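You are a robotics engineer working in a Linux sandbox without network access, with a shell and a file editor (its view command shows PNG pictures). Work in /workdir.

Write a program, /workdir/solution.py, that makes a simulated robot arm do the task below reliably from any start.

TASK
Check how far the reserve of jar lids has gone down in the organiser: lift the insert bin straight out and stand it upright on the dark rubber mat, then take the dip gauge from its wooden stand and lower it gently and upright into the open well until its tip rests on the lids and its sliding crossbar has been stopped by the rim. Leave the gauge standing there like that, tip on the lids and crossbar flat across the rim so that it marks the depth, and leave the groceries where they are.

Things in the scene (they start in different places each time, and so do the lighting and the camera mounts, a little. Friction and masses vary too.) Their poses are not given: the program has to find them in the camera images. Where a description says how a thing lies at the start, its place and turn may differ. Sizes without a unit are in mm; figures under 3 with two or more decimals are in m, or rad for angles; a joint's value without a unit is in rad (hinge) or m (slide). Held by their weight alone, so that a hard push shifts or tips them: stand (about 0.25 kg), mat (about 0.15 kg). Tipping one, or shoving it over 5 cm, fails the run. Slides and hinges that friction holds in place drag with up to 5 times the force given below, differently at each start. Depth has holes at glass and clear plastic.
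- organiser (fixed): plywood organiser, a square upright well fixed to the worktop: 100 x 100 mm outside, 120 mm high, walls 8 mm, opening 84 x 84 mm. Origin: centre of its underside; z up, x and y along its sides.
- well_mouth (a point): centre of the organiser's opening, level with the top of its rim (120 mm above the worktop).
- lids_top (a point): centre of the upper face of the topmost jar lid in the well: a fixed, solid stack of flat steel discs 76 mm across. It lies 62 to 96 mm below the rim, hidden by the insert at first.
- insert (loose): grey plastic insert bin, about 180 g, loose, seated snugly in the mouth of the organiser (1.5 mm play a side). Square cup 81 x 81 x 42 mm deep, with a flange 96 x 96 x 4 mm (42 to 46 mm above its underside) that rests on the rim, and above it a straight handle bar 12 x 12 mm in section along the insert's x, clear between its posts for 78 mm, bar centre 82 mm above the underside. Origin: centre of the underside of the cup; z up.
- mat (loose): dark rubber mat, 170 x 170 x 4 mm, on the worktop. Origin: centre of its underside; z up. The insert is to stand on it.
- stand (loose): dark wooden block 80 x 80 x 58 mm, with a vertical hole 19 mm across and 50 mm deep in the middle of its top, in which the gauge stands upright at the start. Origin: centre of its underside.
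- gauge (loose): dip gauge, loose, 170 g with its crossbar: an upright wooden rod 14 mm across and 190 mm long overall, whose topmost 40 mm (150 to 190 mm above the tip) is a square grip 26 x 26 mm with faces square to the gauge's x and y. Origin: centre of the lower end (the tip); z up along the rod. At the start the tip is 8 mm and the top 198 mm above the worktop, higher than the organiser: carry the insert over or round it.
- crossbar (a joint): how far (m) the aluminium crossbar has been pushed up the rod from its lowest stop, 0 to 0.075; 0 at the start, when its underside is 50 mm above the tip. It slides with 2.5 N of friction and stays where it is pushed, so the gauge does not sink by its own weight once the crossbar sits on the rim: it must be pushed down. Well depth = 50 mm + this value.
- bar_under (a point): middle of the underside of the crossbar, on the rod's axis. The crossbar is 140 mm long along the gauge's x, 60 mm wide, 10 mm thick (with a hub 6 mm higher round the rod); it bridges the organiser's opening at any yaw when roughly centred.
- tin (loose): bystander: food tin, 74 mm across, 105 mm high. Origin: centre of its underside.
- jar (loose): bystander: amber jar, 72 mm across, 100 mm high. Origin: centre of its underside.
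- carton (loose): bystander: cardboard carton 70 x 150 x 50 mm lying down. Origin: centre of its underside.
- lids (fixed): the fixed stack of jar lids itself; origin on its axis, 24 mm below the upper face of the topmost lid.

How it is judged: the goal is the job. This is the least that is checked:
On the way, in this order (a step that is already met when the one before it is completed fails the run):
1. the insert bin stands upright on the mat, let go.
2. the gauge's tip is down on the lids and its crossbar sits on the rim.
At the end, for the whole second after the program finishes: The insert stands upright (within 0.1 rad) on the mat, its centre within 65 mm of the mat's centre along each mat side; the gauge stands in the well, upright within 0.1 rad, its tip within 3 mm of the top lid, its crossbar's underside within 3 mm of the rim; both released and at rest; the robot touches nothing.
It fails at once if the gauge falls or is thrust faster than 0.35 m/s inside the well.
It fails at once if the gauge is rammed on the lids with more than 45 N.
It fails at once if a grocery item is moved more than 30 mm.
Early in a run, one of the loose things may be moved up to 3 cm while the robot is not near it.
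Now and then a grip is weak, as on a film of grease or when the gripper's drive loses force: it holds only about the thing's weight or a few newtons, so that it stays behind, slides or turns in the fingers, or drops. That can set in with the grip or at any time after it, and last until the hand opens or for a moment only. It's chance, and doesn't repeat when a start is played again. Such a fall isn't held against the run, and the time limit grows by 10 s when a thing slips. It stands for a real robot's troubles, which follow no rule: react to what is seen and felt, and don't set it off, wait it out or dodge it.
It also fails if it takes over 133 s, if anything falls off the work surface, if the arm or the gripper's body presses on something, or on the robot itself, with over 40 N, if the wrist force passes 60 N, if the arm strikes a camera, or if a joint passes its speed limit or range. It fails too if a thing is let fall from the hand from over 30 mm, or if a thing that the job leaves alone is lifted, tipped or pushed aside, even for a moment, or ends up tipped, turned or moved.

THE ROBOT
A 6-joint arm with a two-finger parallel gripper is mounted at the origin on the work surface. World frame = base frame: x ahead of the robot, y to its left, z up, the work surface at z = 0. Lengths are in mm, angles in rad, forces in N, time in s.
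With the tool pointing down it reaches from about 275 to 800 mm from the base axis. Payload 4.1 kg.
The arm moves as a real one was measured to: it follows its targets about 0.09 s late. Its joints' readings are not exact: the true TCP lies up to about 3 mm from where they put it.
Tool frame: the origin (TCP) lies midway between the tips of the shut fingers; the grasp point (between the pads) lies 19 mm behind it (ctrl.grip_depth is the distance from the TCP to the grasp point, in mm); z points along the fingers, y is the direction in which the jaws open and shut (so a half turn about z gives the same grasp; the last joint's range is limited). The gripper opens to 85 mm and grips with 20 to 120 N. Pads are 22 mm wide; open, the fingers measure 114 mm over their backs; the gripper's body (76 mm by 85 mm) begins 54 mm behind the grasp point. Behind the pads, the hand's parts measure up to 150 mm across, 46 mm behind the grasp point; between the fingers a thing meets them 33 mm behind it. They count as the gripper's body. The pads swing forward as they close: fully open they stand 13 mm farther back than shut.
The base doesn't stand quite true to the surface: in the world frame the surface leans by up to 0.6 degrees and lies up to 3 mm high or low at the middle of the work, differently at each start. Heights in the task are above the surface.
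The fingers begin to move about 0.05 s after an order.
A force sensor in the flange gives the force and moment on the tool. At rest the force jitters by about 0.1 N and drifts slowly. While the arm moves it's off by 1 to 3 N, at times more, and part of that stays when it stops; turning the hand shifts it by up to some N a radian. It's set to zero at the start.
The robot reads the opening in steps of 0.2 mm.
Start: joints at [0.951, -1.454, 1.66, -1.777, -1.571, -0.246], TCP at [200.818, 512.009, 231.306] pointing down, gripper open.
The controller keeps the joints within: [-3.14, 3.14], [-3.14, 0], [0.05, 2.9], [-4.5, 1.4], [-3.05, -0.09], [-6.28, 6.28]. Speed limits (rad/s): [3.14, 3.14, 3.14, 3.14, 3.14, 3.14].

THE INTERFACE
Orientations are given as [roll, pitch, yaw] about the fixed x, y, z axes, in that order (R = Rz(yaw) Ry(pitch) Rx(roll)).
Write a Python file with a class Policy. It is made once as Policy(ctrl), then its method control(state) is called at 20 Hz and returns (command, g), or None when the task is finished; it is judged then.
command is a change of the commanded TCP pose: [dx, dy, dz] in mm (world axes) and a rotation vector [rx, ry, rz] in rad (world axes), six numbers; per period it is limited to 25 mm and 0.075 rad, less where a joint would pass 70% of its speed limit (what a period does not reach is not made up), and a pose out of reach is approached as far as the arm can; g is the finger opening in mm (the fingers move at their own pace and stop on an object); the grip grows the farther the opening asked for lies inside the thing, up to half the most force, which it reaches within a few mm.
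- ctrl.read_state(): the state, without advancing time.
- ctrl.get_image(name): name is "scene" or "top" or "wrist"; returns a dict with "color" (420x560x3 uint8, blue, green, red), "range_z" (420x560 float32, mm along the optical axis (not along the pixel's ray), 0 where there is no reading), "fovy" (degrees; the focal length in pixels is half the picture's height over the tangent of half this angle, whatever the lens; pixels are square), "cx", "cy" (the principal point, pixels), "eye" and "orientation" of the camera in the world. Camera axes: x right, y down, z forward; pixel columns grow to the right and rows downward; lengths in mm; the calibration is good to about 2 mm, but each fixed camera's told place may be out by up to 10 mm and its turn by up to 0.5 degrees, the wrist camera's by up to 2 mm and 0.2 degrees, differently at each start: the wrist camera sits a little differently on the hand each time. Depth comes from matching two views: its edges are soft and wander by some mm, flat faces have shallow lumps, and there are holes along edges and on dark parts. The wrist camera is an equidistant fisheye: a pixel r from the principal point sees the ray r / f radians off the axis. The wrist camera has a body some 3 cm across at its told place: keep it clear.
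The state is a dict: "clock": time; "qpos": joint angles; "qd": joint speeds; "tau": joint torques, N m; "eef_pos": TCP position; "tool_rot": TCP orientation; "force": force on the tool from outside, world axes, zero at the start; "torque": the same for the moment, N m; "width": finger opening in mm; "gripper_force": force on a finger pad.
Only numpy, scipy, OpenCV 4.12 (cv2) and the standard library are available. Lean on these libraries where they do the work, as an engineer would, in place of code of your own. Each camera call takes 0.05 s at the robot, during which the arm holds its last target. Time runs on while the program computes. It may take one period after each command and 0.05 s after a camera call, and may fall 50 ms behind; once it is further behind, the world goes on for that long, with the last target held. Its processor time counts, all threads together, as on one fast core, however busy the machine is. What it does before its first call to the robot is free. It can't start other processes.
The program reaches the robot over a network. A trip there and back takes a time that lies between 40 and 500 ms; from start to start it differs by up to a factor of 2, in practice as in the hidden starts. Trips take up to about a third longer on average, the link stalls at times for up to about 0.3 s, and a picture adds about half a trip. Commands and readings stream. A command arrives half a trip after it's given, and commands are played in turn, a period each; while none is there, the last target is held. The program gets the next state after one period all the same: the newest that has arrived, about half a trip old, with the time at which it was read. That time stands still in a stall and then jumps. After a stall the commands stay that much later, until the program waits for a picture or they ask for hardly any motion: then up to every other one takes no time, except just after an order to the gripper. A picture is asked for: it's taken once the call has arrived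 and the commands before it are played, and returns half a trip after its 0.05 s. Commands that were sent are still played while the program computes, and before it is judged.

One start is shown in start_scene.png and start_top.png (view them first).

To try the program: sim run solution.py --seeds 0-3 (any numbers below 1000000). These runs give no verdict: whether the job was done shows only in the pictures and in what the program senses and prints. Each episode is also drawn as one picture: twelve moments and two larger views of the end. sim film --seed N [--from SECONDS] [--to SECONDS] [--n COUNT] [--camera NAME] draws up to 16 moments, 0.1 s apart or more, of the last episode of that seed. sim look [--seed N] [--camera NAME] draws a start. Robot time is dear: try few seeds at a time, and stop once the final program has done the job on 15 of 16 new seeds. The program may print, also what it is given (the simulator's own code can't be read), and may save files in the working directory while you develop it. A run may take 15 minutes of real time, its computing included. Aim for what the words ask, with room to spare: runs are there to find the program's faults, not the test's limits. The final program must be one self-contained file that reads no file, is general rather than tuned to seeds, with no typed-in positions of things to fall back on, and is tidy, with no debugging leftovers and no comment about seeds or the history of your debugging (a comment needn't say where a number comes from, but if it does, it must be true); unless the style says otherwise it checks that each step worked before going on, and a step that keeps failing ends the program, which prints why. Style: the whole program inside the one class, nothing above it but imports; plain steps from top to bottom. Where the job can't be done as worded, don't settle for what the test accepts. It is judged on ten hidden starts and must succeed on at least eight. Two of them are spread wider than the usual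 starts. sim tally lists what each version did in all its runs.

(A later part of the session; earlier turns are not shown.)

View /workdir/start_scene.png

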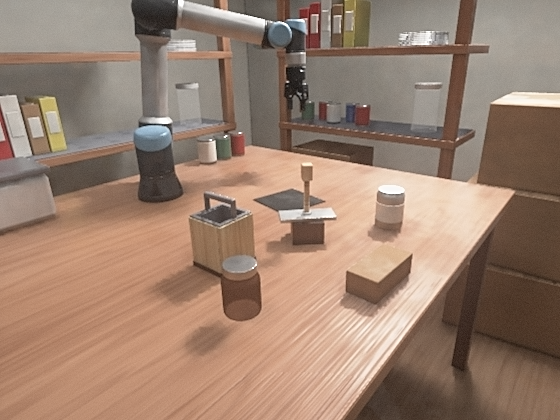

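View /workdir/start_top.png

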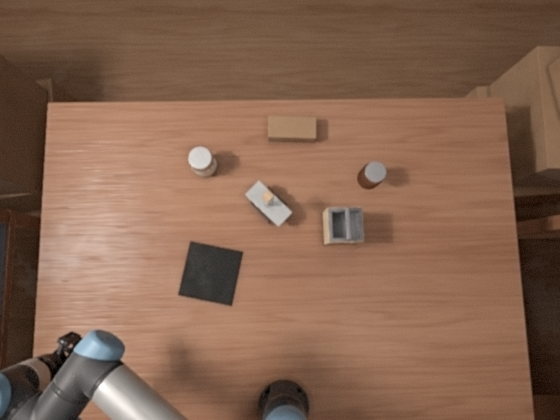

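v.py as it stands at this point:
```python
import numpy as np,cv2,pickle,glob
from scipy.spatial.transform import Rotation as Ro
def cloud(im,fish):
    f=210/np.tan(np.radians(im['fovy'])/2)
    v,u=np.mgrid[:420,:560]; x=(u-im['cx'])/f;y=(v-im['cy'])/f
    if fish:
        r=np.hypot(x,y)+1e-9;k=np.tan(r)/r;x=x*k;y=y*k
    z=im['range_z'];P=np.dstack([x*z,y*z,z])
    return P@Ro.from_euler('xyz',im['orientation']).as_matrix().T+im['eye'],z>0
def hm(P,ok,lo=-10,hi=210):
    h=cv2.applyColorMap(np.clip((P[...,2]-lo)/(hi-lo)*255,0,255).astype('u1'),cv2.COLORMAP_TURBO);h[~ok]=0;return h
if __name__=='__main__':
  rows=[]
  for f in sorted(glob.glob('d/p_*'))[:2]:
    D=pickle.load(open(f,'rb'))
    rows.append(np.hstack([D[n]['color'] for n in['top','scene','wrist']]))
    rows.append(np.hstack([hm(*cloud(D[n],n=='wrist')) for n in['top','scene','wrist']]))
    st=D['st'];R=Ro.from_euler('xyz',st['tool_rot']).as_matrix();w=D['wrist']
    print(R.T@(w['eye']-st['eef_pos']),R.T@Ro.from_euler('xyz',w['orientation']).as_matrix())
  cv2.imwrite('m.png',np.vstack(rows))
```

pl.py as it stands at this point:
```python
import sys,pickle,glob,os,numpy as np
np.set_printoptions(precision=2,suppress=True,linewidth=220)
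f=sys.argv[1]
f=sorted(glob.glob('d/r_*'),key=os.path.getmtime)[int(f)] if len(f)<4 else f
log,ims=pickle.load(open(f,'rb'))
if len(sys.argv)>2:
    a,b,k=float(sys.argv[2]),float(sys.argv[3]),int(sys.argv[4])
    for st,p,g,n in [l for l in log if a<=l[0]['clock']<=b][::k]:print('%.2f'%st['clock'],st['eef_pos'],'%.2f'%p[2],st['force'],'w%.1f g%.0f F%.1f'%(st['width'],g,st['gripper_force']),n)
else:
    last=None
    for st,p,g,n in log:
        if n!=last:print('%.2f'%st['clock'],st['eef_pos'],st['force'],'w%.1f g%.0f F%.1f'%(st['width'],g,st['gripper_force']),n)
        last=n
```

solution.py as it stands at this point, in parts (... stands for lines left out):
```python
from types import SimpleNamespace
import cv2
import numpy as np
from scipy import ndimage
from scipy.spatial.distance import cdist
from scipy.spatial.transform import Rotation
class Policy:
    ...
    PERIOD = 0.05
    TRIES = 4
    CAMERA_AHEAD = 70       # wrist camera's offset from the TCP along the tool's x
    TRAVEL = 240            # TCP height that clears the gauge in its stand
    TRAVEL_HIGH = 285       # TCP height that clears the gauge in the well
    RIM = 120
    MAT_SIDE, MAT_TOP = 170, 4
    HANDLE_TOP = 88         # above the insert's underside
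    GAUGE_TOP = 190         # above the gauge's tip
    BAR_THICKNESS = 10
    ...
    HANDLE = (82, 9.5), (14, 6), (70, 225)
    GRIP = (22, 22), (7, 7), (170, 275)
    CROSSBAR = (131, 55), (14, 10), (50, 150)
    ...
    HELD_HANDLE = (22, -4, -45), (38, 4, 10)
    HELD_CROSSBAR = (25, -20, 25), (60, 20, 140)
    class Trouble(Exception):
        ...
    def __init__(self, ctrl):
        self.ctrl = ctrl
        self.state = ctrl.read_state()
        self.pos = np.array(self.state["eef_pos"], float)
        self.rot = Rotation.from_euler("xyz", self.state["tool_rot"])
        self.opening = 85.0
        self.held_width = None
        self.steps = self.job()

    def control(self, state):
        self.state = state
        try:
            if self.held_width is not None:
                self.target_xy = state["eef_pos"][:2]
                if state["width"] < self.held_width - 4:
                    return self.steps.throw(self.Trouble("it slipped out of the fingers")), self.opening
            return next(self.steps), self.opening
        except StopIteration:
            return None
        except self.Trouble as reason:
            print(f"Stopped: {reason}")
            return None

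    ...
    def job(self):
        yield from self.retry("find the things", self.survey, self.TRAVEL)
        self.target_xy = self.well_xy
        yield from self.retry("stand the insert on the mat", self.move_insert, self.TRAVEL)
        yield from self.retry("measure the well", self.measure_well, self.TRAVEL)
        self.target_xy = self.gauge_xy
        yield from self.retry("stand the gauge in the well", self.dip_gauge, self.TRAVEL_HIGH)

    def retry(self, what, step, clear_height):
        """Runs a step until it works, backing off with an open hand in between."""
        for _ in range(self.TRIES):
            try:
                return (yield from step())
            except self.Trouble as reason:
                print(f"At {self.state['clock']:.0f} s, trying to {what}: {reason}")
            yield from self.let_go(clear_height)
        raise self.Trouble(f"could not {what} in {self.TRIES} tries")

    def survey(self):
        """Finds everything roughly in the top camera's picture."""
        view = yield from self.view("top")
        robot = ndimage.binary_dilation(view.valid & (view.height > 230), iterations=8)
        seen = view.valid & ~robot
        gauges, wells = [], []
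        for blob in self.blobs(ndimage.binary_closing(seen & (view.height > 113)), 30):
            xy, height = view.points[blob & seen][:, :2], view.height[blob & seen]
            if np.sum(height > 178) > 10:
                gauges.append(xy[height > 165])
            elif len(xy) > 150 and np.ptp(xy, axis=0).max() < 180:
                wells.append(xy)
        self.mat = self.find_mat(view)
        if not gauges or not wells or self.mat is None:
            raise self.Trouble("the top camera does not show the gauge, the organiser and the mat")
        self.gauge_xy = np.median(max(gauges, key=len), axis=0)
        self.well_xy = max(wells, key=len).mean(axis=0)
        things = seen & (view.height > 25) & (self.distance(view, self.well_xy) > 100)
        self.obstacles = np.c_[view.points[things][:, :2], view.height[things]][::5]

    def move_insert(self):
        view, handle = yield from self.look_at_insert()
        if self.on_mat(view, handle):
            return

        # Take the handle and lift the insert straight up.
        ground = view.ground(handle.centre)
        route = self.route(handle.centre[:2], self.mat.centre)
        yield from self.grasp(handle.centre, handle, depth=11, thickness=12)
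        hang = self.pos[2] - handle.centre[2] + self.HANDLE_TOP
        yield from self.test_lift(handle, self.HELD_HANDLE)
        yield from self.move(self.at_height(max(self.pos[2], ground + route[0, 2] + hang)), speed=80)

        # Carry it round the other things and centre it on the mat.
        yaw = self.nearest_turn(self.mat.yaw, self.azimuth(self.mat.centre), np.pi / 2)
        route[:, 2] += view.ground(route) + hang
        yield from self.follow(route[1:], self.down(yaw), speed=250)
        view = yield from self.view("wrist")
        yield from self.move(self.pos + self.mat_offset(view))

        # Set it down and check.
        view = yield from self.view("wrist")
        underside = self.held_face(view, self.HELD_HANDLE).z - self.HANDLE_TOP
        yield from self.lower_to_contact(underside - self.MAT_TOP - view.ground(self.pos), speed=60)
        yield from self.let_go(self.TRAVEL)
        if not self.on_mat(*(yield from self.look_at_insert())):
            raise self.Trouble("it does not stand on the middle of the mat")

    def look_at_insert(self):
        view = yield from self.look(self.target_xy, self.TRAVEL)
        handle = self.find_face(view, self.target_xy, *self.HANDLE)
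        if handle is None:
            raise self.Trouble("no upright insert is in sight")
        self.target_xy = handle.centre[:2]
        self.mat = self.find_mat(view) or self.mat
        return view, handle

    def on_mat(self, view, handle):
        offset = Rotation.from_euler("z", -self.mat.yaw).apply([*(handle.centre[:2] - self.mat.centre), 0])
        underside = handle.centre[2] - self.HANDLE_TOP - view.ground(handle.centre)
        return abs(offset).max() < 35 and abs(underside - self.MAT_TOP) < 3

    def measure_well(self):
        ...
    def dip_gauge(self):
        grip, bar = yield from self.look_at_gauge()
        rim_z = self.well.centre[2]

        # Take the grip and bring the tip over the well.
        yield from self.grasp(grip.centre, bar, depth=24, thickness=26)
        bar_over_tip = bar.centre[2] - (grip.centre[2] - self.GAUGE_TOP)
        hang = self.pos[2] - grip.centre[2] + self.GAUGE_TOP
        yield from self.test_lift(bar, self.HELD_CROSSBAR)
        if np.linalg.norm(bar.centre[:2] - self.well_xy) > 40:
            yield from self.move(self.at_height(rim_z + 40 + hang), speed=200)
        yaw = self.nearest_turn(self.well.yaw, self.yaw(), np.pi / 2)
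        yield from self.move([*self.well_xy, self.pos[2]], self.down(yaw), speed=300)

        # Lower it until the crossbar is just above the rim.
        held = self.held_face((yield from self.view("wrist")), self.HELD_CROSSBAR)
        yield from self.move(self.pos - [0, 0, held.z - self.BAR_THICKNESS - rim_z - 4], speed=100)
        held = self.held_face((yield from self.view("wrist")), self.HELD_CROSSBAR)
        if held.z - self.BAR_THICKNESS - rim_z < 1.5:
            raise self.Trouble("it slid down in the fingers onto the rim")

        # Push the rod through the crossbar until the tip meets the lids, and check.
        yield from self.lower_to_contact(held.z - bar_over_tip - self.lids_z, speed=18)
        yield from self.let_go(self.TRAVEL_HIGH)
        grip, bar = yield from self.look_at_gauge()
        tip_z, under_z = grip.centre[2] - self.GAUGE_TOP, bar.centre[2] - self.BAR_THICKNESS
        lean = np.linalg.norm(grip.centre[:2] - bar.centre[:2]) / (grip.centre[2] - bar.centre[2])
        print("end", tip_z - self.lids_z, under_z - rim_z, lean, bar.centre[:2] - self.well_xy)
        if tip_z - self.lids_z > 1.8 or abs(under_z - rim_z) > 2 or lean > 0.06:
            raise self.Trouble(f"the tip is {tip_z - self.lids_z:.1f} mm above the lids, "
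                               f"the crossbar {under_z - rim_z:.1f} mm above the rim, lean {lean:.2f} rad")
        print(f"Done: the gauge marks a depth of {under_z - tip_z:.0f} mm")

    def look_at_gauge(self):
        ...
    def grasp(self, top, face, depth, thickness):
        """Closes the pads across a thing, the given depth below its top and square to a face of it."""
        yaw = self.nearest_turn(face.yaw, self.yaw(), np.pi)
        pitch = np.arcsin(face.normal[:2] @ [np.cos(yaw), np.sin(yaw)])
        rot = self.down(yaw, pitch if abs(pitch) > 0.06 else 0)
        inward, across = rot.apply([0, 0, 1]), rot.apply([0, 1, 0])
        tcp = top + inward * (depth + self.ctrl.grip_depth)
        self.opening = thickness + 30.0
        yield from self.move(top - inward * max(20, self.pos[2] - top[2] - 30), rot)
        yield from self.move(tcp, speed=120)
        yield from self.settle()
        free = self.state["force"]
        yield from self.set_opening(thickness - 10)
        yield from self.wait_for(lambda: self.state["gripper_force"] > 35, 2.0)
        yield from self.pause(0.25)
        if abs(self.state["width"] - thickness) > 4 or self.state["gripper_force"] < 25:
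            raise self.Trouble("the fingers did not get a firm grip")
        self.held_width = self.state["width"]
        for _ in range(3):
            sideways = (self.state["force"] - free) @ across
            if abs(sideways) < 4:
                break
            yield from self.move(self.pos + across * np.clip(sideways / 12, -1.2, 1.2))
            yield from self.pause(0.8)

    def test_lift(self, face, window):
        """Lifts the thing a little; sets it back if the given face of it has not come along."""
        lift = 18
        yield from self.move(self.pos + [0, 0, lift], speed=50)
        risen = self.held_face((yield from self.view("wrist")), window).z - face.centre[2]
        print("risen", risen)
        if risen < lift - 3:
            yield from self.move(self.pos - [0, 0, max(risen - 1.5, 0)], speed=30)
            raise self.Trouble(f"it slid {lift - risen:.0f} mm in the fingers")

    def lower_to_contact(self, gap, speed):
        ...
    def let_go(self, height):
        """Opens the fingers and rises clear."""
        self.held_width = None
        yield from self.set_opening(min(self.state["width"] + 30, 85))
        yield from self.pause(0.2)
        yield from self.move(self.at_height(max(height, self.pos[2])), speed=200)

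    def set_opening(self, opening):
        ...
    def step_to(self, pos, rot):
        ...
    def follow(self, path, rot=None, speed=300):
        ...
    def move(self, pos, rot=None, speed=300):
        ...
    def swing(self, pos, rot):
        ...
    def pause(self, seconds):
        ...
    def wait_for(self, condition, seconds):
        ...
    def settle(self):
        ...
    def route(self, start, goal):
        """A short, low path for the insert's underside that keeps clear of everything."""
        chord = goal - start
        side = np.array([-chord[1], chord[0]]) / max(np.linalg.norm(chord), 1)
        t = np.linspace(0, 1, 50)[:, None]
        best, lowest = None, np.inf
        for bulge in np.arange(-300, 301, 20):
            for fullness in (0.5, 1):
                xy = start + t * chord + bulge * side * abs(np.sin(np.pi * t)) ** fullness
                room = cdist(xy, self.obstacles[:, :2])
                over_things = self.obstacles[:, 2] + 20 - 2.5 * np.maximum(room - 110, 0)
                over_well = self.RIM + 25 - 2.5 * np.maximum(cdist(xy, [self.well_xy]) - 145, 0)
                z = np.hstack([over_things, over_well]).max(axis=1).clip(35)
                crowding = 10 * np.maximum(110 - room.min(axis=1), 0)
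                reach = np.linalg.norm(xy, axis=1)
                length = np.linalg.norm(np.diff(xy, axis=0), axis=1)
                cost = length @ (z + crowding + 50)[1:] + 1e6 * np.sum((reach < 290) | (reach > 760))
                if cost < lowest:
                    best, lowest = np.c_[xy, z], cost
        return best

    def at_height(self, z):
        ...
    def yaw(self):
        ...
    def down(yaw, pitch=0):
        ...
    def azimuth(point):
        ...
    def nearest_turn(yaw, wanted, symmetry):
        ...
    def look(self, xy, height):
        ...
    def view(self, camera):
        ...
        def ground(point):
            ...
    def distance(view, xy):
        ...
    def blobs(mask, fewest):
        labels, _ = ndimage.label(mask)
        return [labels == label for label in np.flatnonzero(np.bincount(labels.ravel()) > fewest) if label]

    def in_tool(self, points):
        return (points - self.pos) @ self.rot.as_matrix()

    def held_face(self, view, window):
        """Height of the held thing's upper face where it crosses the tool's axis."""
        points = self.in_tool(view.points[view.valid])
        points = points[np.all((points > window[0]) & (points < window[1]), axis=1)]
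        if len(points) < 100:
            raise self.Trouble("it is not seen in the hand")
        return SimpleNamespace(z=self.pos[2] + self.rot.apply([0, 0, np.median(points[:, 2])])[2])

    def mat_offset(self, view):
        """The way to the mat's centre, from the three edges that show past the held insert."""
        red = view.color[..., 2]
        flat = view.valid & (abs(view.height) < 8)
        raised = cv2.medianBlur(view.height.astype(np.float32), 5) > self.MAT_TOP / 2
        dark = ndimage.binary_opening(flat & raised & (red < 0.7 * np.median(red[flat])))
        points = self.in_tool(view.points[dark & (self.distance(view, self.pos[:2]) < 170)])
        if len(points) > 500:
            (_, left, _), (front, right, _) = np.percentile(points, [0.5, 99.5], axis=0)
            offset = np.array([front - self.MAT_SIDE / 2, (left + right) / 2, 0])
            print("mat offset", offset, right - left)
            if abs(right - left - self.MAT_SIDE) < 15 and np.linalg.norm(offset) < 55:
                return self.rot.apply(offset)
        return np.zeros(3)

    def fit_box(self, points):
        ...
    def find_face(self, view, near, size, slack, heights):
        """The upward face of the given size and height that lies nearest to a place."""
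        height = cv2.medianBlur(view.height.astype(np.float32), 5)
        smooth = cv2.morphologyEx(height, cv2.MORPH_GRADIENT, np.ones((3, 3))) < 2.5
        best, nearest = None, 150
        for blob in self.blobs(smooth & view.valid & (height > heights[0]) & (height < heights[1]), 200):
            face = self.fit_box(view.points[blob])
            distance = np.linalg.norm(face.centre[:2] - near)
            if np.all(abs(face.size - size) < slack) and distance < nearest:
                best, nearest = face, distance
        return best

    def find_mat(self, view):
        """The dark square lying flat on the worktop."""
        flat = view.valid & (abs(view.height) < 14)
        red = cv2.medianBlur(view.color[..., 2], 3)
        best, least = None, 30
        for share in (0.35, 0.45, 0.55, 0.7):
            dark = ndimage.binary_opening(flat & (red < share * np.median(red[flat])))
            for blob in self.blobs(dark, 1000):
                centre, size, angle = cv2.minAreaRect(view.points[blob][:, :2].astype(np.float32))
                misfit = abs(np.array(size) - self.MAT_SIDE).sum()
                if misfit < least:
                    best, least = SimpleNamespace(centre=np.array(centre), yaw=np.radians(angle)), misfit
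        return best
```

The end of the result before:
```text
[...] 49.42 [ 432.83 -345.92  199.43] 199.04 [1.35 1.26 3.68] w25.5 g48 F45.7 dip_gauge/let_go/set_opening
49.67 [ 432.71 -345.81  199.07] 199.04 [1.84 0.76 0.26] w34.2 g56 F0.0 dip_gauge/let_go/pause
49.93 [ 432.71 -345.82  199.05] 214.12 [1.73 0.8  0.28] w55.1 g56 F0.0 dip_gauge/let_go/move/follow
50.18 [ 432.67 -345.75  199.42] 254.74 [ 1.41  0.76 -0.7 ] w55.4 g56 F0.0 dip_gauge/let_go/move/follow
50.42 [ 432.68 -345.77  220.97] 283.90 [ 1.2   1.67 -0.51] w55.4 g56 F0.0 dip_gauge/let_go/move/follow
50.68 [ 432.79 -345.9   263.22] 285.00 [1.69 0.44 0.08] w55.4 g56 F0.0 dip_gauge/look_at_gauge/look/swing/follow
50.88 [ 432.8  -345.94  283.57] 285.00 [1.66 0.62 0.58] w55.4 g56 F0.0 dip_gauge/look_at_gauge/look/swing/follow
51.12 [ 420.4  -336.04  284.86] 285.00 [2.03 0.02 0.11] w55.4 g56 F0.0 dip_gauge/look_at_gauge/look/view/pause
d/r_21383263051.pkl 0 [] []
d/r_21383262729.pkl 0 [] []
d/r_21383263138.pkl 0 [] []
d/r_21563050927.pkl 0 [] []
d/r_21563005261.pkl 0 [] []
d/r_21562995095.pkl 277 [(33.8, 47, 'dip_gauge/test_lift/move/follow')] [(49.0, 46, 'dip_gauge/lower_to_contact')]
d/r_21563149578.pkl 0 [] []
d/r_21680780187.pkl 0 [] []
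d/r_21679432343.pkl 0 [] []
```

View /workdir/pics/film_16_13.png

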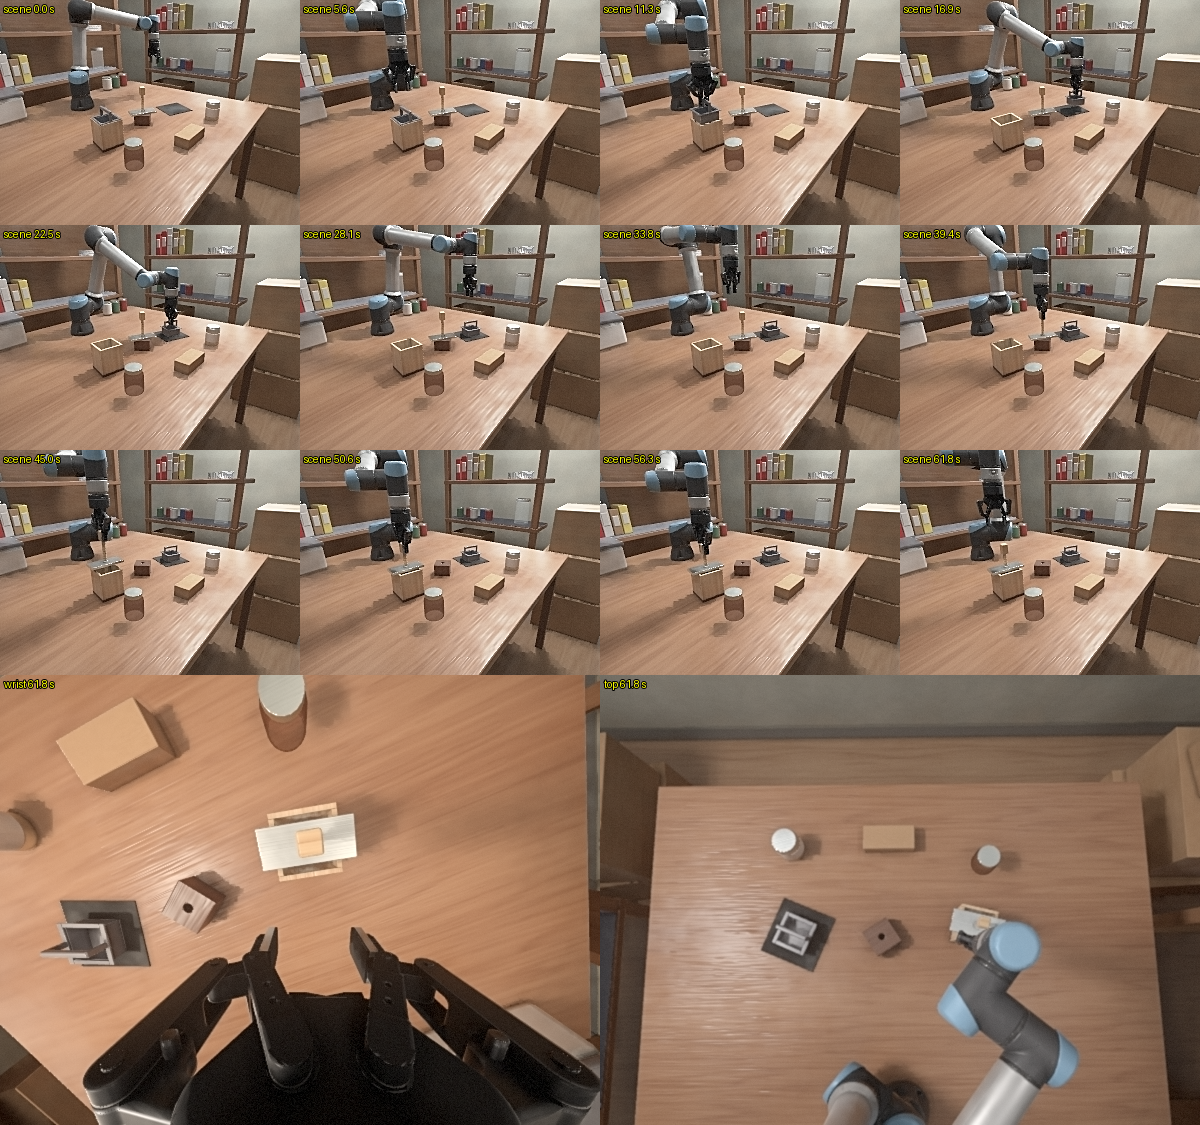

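```bash
cd /workdir; python3 - <<'E'
s=open('solution.py').read()
def R(a,b):
    global s
    assert s.count(a)==1,(a,s.count(a)); s=s.replace(a,b)
R("""    TRIES = 4
""","""    TRIES = 4
    FIRM = 53               # pad force of a sound grip, N
""")
R("""                    return self.steps.throw(""","""                    self.held_width = None
                    return self.steps.throw(""")
R("""        self.held_width = None
        self.steps""","""        self.held_width = None      # finger opening while a thing is held
        self.target_xy = None       # where the thing being handled was last seen or held
        self.steps""")
R('''        self.target_xy = self.well_xy
        yield from self.retry("stand the insert''','''        yield from self.retry("find the insert", self.align_survey, self.TRAVEL)
        yield from self.retry("stand the insert''')
R("""            yield from self.let_go(clear_height)
""","""            if self.held_width is not None:
                raise self.Trouble(f"could not {what}, and it is not safe to let go")
            yield from self.let_go(clear_height)
""")
R("""        self.mat = self.find_mat(view)
        if not gauges""","""        self.mat = self.find_mat(view)
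        if not gauges""")
R("""    def move_insert(self):
""","""    def align_survey(self):
        \"\"\"Shifts the survey by the top camera's error, as the wrist camera shows it at the insert.\"\"\"
        self.target_xy = self.well_xy
        _, handle = yield from self.look_at_insert()
        shift = handle.centre[:2] - self.well_xy
        print("shift", shift)
        for xy in (self.well_xy, self.gauge_xy, self.mat.centre, self.obstacles[:, :2]):
            xy += shift

    def move_insert(self):
""")
R("""        self.mat = self.find_mat(view) or self.mat
        return view, handle

    def on_mat(self, view, handle):
""","""        return view, handle

    def on_mat(self, view, handle):
        mat = self.find_mat(view)
        if mat is not None and np.linalg.norm(mat.centre - self.mat.centre) < 60:
            self.mat = mat
""")
R("""        view = yield from self.view("wrist")
        yield from self.move(self.pos + self.mat_offset(view))
""","""        yield from self.move(self.pos + self.mat_offset((yield from self.view("wrist"))))
        self.mat.centre = self.pos[:2].copy()
""")
R("""        view = yield from self.view("wrist")
        underside = self.held_face(view, self.HELD_HANDLE).z - self.HANDLE_TOP
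        yield from self.lower_to_contact(underside - self.MAT_TOP - view.ground(self.pos), speed=60)
""","""        held = yield from self.held_face(self.HELD_HANDLE)
        yield from self.lower_to_contact(held.height - self.HANDLE_TOP - self.MAT_TOP, speed=60)
""")
R("""        # Lower it until the crossbar is just above the rim.
        held = self.held_face((yield from self.view("wrist")), self.HELD_CROSSBAR)
        yield from self.move(self.pos - [0, 0, held.z - self.BAR_THICKNESS - rim_z - 4], speed=100)
        held = self.held_face((yield from self.view("wrist")), self.HELD_CROSSBAR)
        if held.z - self.BAR_THICKNESS - rim_z < 1.5:
""","""        # Right it if it has turned in the fingers, and lower the crossbar to just above the rim.
        held = yield from self.held_face(self.HELD_CROSSBAR)
        jaw_axis = self.rot.apply([0, 1, 0])
        turn = np.cross(held.normal, [0, 0, 1]) @ jaw_axis
        print("turn", turn)
        if abs(turn) > 0.045:
            yield from self.move(self.pos, Rotation.from_rotvec(turn * jaw_axis) * self.rot)
            held = yield from self.held_face(self.HELD_CROSSBAR)
        yield from self.move(self.pos - [0, 0, held.centre[2] - self.BAR_THICKNESS - rim_z - 4], speed=100)
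        held = yield from self.held_face(self.HELD_CROSSBAR)
        print("gap", held.centre[2] - self.BAR_THICKNESS - rim_z)
        if held.centre[2] - self.BAR_THICKNESS - rim_z < 1.8:
            yield from self.let_go(self.TRAVEL_HIGH)
""")
R("held.z - bar_over_tip","held.centre[2] - bar_over_tip")
R('''self.state["gripper_force"] > 35, 2.0)''','''self.state["gripper_force"] > self.FIRM, 2.0)''')
R('''self.state["gripper_force"] < 25:''','''self.state["gripper_force"] < self.FIRM:''')
R('''sets it back if the given face of it has not come along."""''','''sets it back if it has not come along or the grip has weakened."""''')
R("""[0, 0, lift], speed=50)
        risen = self.held_face((yield from self.view("wrist")), window).z - face.centre[2]
        print("risen", risen)
        if risen < lift - 3:
            yield from self.move(self.pos - [0, 0, max(risen - 1.5, 0)], speed=30)
            raise self.Trouble(f"it slid {lift - risen:.0f} mm in the fingers")
""","""[0, 0, lift], speed=80)
        held = yield from self.held_face(window)
        risen = (held.centre - face.centre) @ face.normal / face.normal[2]
        force = self.state["gripper_force"]
        print("risen", risen)
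        if risen < lift - 3 or force < self.FIRM:
            yield from self.move(self.pos - [0, 0, np.clip(risen - 1, 0, lift)], speed=30)
            yield from self.let_go(self.pos[2])
            raise self.Trouble(f"weak grip: it rose {risen:.0f} of {lift} mm, held with {force:.0f} N")
""")
a=s.index("    def held_face"); b=s.index("    def mat_offset")
s=s[:a]+'''    def held_face(self, window):
        """The patch of the held thing's upper face that lies inside a box in the tool frame."""
        for _ in range(self.TRIES):
            view = yield from self.view("wrist")
            local = self.in_tool(view.points)
            patch = view.valid & np.all((local > window[0]) & (local < window[1]), axis=-1)
            if patch.sum() > 100:
                patch &= abs(local[..., 2] - np.median(local[patch][:, 2])) < 6
            if patch.sum() > 100:
                face = self.fit_box(view.points[patch])
                face.height = face.centre[2] - view.ground(face.centre)
                return face
        raise self.Trouble("it is not seen in the hand")

'''+s[b:]
a=s.index("        best, least = None, 30")
s=s[:a]+'''        for share in (0.35, 0.45, 0.55, 0.7):
            dark = ndimage.binary_opening(flat & (red < share * np.median(red[flat])))
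            for blob in self.blobs(dark, 1000):
                xy = view.points[blob][:, :2].astype(np.float32)
                centre, size, angle = cv2.minAreaRect(xy)
                square = cv2.contourArea(cv2.convexHull(xy)) > 0.88 * np.prod(size)
                if square and abs(np.array(size) - self.MAT_SIDE).max() < 14:
                    return SimpleNamespace(centre=np.array(centre), yaw=np.radians(angle))
        return None
'''
R("""        return best

    def at_height""","""        best[:, 2] = ndimage.uniform_filter1d(ndimage.maximum_filter1d(best[:, 2], 7), 7)
        return best

    def at_height""")
open('solution.py','w').write(s)
E
cat > t5.py <<'E'
from v import *
import os
from solution import Policy
np.set_printoptions(precision=3,suppress=True,linewidth=200)
class C:
    grip_depth=18.7
    def read_state(s):return dict(eef_pos=np.zeros(3),tool_rot=[np.pi,0,0])
    def get_image(s,n):return s.im
c=C();p=Policy(c)
def run(g):
    try:
        while 1: next(g)
    except StopIteration as e: return e.value
for f in sorted(glob.glob('d/r_*'),key=os.path.getmtime):
    log,ims=pickle.load(open(f,'rb'));out=[]
    for n,im,st in ims:
        c.im=im
        if n=='top':
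            run(p.survey());out.append(('top',p.mat.centre.round(),p.well_xy.round()));continue
        p.pos=st['eef_pos'];p.rot=Ro.from_euler('xyz',st['tool_rot'])
        if 22<st['width']<28:
            h=run(p.held_face(p.HELD_CROSSBAR));out.append(round(float(np.cross(h.normal,[0,0,1])@p.rot.apply([0,1,0])),3))
        elif st['width']>30:
            v=run(p.view('wrist'));m=p.find_mat(v);h=p.find_face(v,im['eye'][:2],*p.HANDLE)
            if h is not None: out.append((h.centre[:2].round(),m and m.centre.round()))
    print(*out)
E
python3 t5.py | sed 's/array//g'
```

```text
('top', ([425., 208.]), ([571., -47.])) (([560., -55.]), None) (([424., 208.]), ([431., 218.])) -0.008 -0.01
('top', ([ 479., -259.]), ([477., 320.])) (([475., 331.]), None) (([ 502., -260.]), ([ 502., -260.])) -0.01 -0.01 -0.01 (([472., 373.]), None)
('top', ([ 533., -387.]), ([537., 318.])) (([543., 311.]), None) (([ 565., -409.]), ([ 566., -411.])) 0.009 0.007 0.006 (([524., 348.]), None)
('top', ([426., 208.]), ([563., -57.])) (([560., -56.]), None) (([430., 217.]), ([433., 217.])) -0.008 -0.01 -0.008 (([522., -39.]), None)
('top', ([517., 304.]), ([ 427., -192.])) (([ 433., -200.]), None) (([504., 309.]), ([505., 310.])) -0.004 -0.002 -0.007 (([ 473., -213.]), None)
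('top', ([ 552., -321.]), ([456.,  -5.])) (([464.,  -7.]), None) (([ 553., -295.]), ([ 555., -296.])) -0.003 0.001 -0.006 (([445., -45.]), None)
('top', ([462., 288.]), ([ 427., -343.])) (([ 433., -346.]), None) (([466., 269.]), ([468., 269.])) 0.002 0.004 0.007 (([ 448., -306.]), None)
('top', ([505., 336.]), ([ 509., -198.])) (([ 504., -206.]), None) (([493., 302.]), ([492., 303.])) 0.0 -0.004 -0.004 (([ 545., -216.]), None)
('top', ([ 432., -173.]), ([558., 128.])) (([533., 123.]), None) (([ 453., -156.]), ([ 454., -158.])) -0.004 -0.006 -0.001 (([571., 106.]), None)
('top', ([ 510., -329.]), ([411., 222.])) (([411., 215.]), None) (([ 533., -344.]), ([ 534., -343.])) -0.011 -0.01 -0.008 (([397., 253.]), None)
```

```bash
cd /workdir; python3 - <<'E'
s=open('solution.py').read()
a="""        handle = self.find_face(view, self.target_xy, *self.HANDLE)
"""
assert s.count(a)==1
s=s.replace(a,"""        view.valid &= abs(view.height - self.RIM) > 3       # a side of the rim looks like the handle
"""+a)
open('solution.py','w').write(s)
w=open('wrap.txt').read().replace("        if r is None or","""        nm='/'.join(names[2:]); s._n=getattr(s,'_n',{})
        def inject(key,cond,g):
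            if key not in s._n and cond: s._n[key]=7; print('inject',key,st['clock'])
            if s._n.get(key,0)>0: s._n[key]-=1; return (r[0],g)
            return r
        r=inject('A',nm=='move_insert/follow' and s.pos[2]<84 and np.linalg.norm(s.pos[:2]-s.well_xy)>200,22.)
        r=inject('B',nm=='dip_gauge/lower_to_contact/move/follow',36.)
        if r is None or""")
open('inj.py','w').write(s.replace(".clip(35)",".clip(20)")+w)
E
sim run inj.py --seeds 16-17
```

```text
seed 16: ran (52.47 s, 0.12 s of it while the program computed)
  peaks (forces smoothed over 0.04 s; joint_speed as a share of its limit): {'wrist_N': 22.02, 'joint_speed': 0.32}
  printed:
    shift [4.86 5.47]
    risen 17.737863600877553
    inject A 14.1917
    mat offset [25.5   2.71  0.  ] 171.9692224460572
    contact 0.12129670060211595 -1.678712487585868
    risen 17.659622523155853
    turn 0.002933350894677623
    gap 4.166404978509021
    inject B 41.65
    contact -0.8368699037790464 10.780928152701085
    end 0.15342151403814341 0.6000560390007621 0.005392664769565994 [-0.59  1.33]
    Done: the gauge marks a depth of 63 mm
    /workdir/d/r_21926121433.pkl
seed 17: ran (60.98 s, 0.12 s of it while the program computed)
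  peaks (forces smoothed over 0.04 s; joint_speed as a share of its limit): {'wrist_N': 17.28, 'joint_speed': 0.33}
  printed:
    shift [0.71 3.49]
    risen 17.120588861833145
    mat offset [ 10.65 -18.48   0.  ] 272.0443366348907
    contact -0.42856043016956846 -1.841798298281606
    At 30 s, trying to stand the gauge in the well: the fingers did not get a firm grip
    risen 17.279340555696812
    turn -0.007253821330036123
    gap 4.057234407345717
    inject B 43.3083
    no contact
    end 0.7220916098821135 0.6624012546027274 0.010964141167322439 [2.02 0.26]
    Done: the gauge marks a depth of 94 mm
    /workdir/d/r_21925876110.pkl
seed 16 drawn, picture: /workdir/pics/film_18_16.png
seed 17 drawn, picture: /workdir/pics/film_18_17.png
2 run
```

```bash
cd /workdir; python3 pl.py d/r_21925876110.pkl 28 30.5 4;python3 pl.py d/r_21925876110.pkl 43 59 6; python3 pl.py d/r_21926121433.pkl 14 16.5 3; cat > t6.py <<'E'
exec(open('t5.py').read().split('for f in')[0])
from scipy import ndimage
rows=[]
for f in ['d/r_21925876110.pkl','d/r_21563149578.pkl']:
  log,ims=pickle.load(open(f,'rb'))
  n,im,st=[i for i in ims if i[2]['width']<14][1]
  c.im=im;view=run(p.view('wrist'));red = view.color[..., 2]
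  flat = view.valid & (abs(view.height) < 8)
  raised = cv2.medianBlur(view.height.astype(np.float32), 5) > 2
  dark = ndimage.binary_opening(flat & raised & (red < 0.7 * np.median(red[flat])))
  P=view.points.copy();P[...,2]=view.height
  rows.append(np.hstack([im['color'],hm(P,view.valid,-5,10),np.dstack([dark]*3).astype('u1')*255]))
cv2.imwrite('m.png',np.vstack(rows))
E
python3 t6.py
```

View /workdir/m.png

```text
28.05 [502.4  281.42 207.6 ] 164.97 [ 1.12 -0.29  0.72] w55.9 g56 F0.0 dip_gauge/grasp/move/follow
28.16 [502.36 281.4  195.58] 161.24 [1.25 0.6  0.  ] w55.9 g56 F0.0 dip_gauge/grasp/settle
28.43 [502.33 281.38 171.42] 161.24 [ 1.2   0.18 -0.5 ] w55.9 g56 F0.0 dip_gauge/grasp/settle
28.61 [502.31 281.38 162.35] 161.24 [ 1.35  0.68 -0.36] w55.9 g56 F0.0 dip_gauge/grasp/settle
28.82 [502.36 281.39 161.22] 161.24 [1.06 0.4  0.71] w55.9 g56 F0.0 dip_gauge/grasp/settle
29.05 [502.36 281.4  161.24] 161.24 [1.68 0.64 0.63] w55.9 g52 F0.0 dip_gauge/grasp/set_opening
29.24 [502.37 281.4  161.26] 161.24 [1.58 0.89 0.73] w55.9 g36 F0.0 dip_gauge/grasp/set_opening
29.29 [502.34 281.4  161.22] 161.24 [1.7  0.97 0.72] w55.9 g20 F0.0 dip_gauge/grasp/set_opening
29.63 [502.34 281.4  161.23] 161.24 [1.57 0.79 0.63] w44.0 g16 F0.0 dip_gauge/grasp/wait_for
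29.82 [502.36 281.4  161.25] 161.24 [1.69 0.54 0.88] w33.7 g16 F0.0 dip_gauge/grasp/wait_for
30.02 [502.42 281.45 161.39] 161.24 [1.26 0.27 2.67] w25.3 g16 F58.7 dip_gauge/grasp/pause
30.25 [502.39 281.46 161.35] 161.24 [0.92 0.58 1.77] w25.8 g20 F19.4 let_go/set_opening
30.45 [502.39 281.48 161.33] 161.24 [1.06 0.76 1.87] w25.8 g36 F18.4 let_go/set_opening
43.03 [452.67 -73.01 257.63] 225.16 [ 2.96  0.12 -0.65] w25.3 g16 F58.9 dip_gauge/move/follow
43.31 [452.63 -73.   234.9 ] 223.78 [ 1.87 -1.09 -1.07] w25.3 g16 F58.9 dip_gauge/lower_to_contact/move/follow
44.10 [452.66 -73.02 223.69] 222.73 [ 2.05 -1.29 -0.94] w25.3 g16 F58.9 dip_gauge/lower_to_contact/move/follow
44.39 [452.73 -73.05 223.61] 220.29 [ 1.95 -1.2   0.69] w36.0 g16 F0.0 dip_gauge/lower_to_contact/move/follow
44.71 [452.87 -73.09 222.35] 216.76 [-0.65 -0.26 11.48] w25.3 g16 F59.1 dip_gauge/lower_to_contact/move/follow
45.00 [452.81 -73.   219.62] 212.38 [ 2.55 -0.13  2.42] w25.7 g16 F23.8 dip_gauge/lower_to_contact/move/follow
45.34 [452.8  -73.01 215.2 ] 207.45 [1.69 0.19 2.56] w25.8 g16 F23.6 dip_gauge/lower_to_contact/move/follow
45.62 [452.95 -73.09 211.35] 202.21 [-0.38  0.46 11.72] w25.3 g16 F62.5 dip_gauge/lower_to_contact/move/follow
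45.93 [452.96 -73.09 206.15] 196.96 [-0.36 -0.35 11.82] w25.3 g16 F62.5 dip_gauge/lower_to_contact/move/follow
46.23 [452.97 -73.12 201.19] 191.96 [ 0.08  0.02 12.21] w25.3 g16 F62.5 dip_gauge/lower_to_contact/move/follow
46.53 [452.97 -73.09 195.83] 187.47 [-0.15  0.61 11.69] w25.3 g16 F62.5 dip_gauge/lower_to_contact/move/follow
46.79 [452.99 -73.08 191.87] 183.77 [-0.28  0.49 11.84] w25.3 g16 F62.5 dip_gauge/lower_to_contact/move/follow
47.12 [452.98 -73.09 187.05] 181.14 [ 0.18  0.26 12.3 ] w25.3 g16 F62.5 dip_gauge/lower_to_contact/move/follow
47.44 [452.98 -73.1  183.56] 179.83 [ 0.2   0.33 12.02] w25.3 g16 F62.5 dip_gauge/lower_to_contact/move/follow
47.73 [452.99 -73.09 182.42] 179.74 [ 0.16  0.39 11.7 ] w25.3 g16 F62.5 dip_gauge/lower_to_contact/settle
48.02 [452.99 -73.08 180.71] 179.74 [ 0.15  0.35 11.81] w25.3 g16 F62.5 dip_gauge/lower_to_contact/settle
48.33 [453.   -73.1  180.39] 179.74 [ 0.25  0.4  12.08] w25.3 g16 F62.5 dip_gauge/lower_to_contact/settle
48.65 [452.99 -73.09 180.37] 179.24 [ 0.25  0.66 11.65] w25.3 g16 F62.5 dip_gauge/lower_to_contact
48.94 [453.   -73.08 180.23] 179.00 [ 0.2   0.29 12.19] w25.3 g16 F62.5 dip_gauge/lower_to_contact
49.21 [452.99 -73.08 179.78] 178.54 [-0.06  0.28 12.08] w25.3 g16 F62.5 dip_gauge/lower_to_contact
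49.53 [453.01 -73.09 179.41] 178.21 [ 0.16  0.24 11.78] w25.3 g16 F62.5 dip_gauge/lower_to_contact
49.85 [453.   -73.08 179.13] 177.89 [ 0.1   0.82 12.03] w25.3 g16 F62.5 dip_gauge/lower_to_contact
50.14 [452.99 -73.09 178.64] 177.41 [ 0.17  0.75 11.79] w25.3 g16 F62.5 dip_gauge/lower_to_contact
50.39 [453.   -73.1  178.48] 177.24 [ 0.06  0.84 11.69] w25.3 g16 F62.5 dip_gauge/lower_to_contact
50.72 [453.01 -73.09 178.  ] 176.77 [ 0.21  0.21 12.02] w25.3 g16 F62.5 dip_gauge/lower_to_contact
50.96 [453.   -73.1  177.77] 176.54 [ 0.12  0.48 11.66] w25.3 g16 F62.5 dip_gauge/lower_to_contact
51.33 [453.   -73.1  177.29] 176.06 [-0.14  0.69 11.58] w25.3 g16 F62.5 dip_gauge/lower_to_contact
51.65 [453.01 -73.09 176.9 ] 175.67 [ 0.09  0.85 11.49] w25.3 g16 F62.5 dip_gauge/lower_to_contact
51.95 [453.01 -73.09 176.57] 175.34 [ 0.11  0.78 11.31] w25.3 g16 F62.5 dip_gauge/lower_to_contact
52.22 [453.01 -73.08 176.19] 174.96 [-0.15  0.8  11.2 ] w25.3 g16 F62.5 dip_gauge/lower_to_contact
52.53 [453.   -73.09 175.88] 174.65 [-0.21  0.59 11.08] w25.3 g16 F62.5 dip_gauge/lower_to_contact
52.81 [453.   -73.09 175.51] 174.27 [ 0.07  0.51 11.24] w25.3 g16 F62.5 dip_gauge/lower_to_contact
53.12 [453.02 -73.08 175.15] 173.91 [ 0.13  0.5  11.26] w25.3 g16 F62.5 dip_gauge/lower_to_contact
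53.36 [453.   -73.08 174.82] 173.59 [ 0.01  0.17 11.49] w25.3 g16 F62.5 dip_gauge/lower_to_contact
53.75 [453.   -73.08 174.36] 173.16 [-0.09  0.82 11.2 ] w25.3 g16 F62.5 dip_gauge/lower_to_contact
54.05 [453.01 -73.09 174.09] 172.86 [-0.08  0.88 11.83] w25.3 g16 F62.5 dip_gauge/lower_to_contact
54.35 [453.   -73.08 173.64] 172.41 [ 0.24  0.77 11.81] w25.3 g16 F62.5 dip_gauge/lower_to_contact
54.63 [453.01 -73.09 173.32] 172.09 [ 0.2   0.55 11.78] w25.3 g16 F62.5 dip_gauge/lower_to_contact
54.87 [453.01 -73.1  173.  ] 171.76 [ 0.31  0.74 11.67] w25.3 g16 F62.5 dip_gauge/lower_to_contact
55.23 [453.01 -73.09 172.52] 171.28 [ 0.12  0.71 11.41] w25.3 g16 F62.5 dip_gauge/lower_to_contact
55.52 [453.   -73.09 172.27] 171.03 [ 0.03  0.3  11.68] w25.3 g16 F62.5 dip_gauge/lower_to_contact
55.82 [453.01 -73.08 171.86] 170.62 [-0.29  0.87 11.59] w25.3 g16 F62.5 dip_gauge/lower_to_contact
56.07 [453.01 -73.08 171.6 ] 170.36 [ 0.03  0.53 11.81] w25.3 g16 F62.5 dip_gauge/lower_to_contact
56.45 [453.02 -73.09 171.17] 170.18 [-0.18  0.52 11.84] w25.3 g32 F62.5 dip_gauge/let_go/set_opening
56.70 [453.01 -73.08 170.84] 170.18 [ 0.08  0.22 11.55] w25.3 g55 F62.5 dip_gauge/let_go/set_opening
57.04 [452.73 -73.04 170.31] 173.73 [ 2.23 -0.25  0.73] w30.9 g55 F0.0 dip_gauge/let_go/move/follow
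57.33 [452.71 -73.04 170.18] 214.11 [ 1.92 -0.34  0.96] w53.7 g55 F0.0 dip_gauge/let_go/move/follow
57.62 [452.62 -72.99 171.23] 265.33 [ 2.49 -0.54 -0.15] w55.3 g55 F0.0 dip_gauge/let_go/move/follow
57.92 [452.69 -73.04 202.22] 285.00 [ 2.41  0.27 -0.25] w55.3 g55 F0.0 dip_gauge/look_at_gauge/look/swing/follow
58.22 [452.83 -73.1  254.43] 285.00 [ 2.45 -0.85  1.14] w55.3 g55 F0.0 dip_gauge/look_at_gauge/look/swing/follow
58.49 [452.84 -73.11 283.72] 285.00 [ 2.15 -1.62  0.72] w55.3 g55 F0.0 dip_gauge/look_at_gauge/look/swing/follow
14.00 [ 354.05 -240.54  180.41] 103.65 [-3.64  1.13 -2.59] w11.1 g2 F58.3 move_insert/follow
14.14 [ 342.37 -222.55  158.52] 84.97 [-3.67  0.36 -2.29] w11.1 g2 F58.3 move_insert/follow
14.29 [ 330.52 -202.72  133.86] 83.13 [-3.34  0.74 -2.83] w11.1 g2 F58.3 move_insert/follow
14.44 [ 319.3  -181.76  108.31] 82.97 [-3.26  1.01 -2.67] w11.1 g2 F58.3 move_insert/follow
14.57 [ 308.7  -158.98   89.28] 82.81 [-3.13 -0.   -3.8 ] w11.1 g2 F58.3 move_insert/follow
14.69 [ 299.33 -133.94   83.64] 82.65 [-2.68 -1.88  0.49] w21.8 g2 F0.0 move_insert/follow
14.84 [290.62 -98.6   83.19] 82.50 [-3.01 -0.39  0.9 ] w21.9 g2 F0.5 move_insert/follow
15.05 [288.   -47.98  83.28] 82.37 [-4.19 -0.97  3.43] w9.9 g2 F62.8 move_insert/follow
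15.18 [292.25 -17.61  83.12] 82.24 [-4.06 -0.65  6.48] w9.9 g2 F62.8 move_insert/follow
15.32 [301.76  14.05  82.97] 82.13 [-4.29 -1.65  4.36] w9.9 g2 F62.7 move_insert/follow
15.48 [317.98  47.9   82.81] 82.03 [-3.48 -1.72  4.91] w9.9 g2 F62.6 move_insert/follow
15.59 [331.52  69.63  82.67] 81.94 [-4.34 -0.44  4.42] w9.9 g2 F62.6 move_insert/follow
15.80 [360.98 107.35  82.47] 81.86 [-3.76  0.15  4.03] w9.9 g2 F62.5 move_insert/follow
15.92 [378.42 126.36  82.36] 87.26 [-3.68 -0.21  3.58] w9.9 g2 F62.5 move_insert/follow
16.09 [404.85 152.28  82.24] 93.08 [-3.84 -0.62  4.57] w9.9 g2 F62.5 move_insert/follow
16.23 [425.79 171.2   82.14] 98.25 [-13.26  -7.18  18.85] w9.9 g2 F64.7 move_insert/follow
16.37 [444.1  187.27  84.2 ] 102.75 [-3.26  1.34 -3.04] w9.9 g2 F61.7 move_insert/follow
16.48 [458.56 199.13  88.58] 106.54 [-2.98  1.13 -1.88] w9.9 g2 F61.8 move_insert/follow
```

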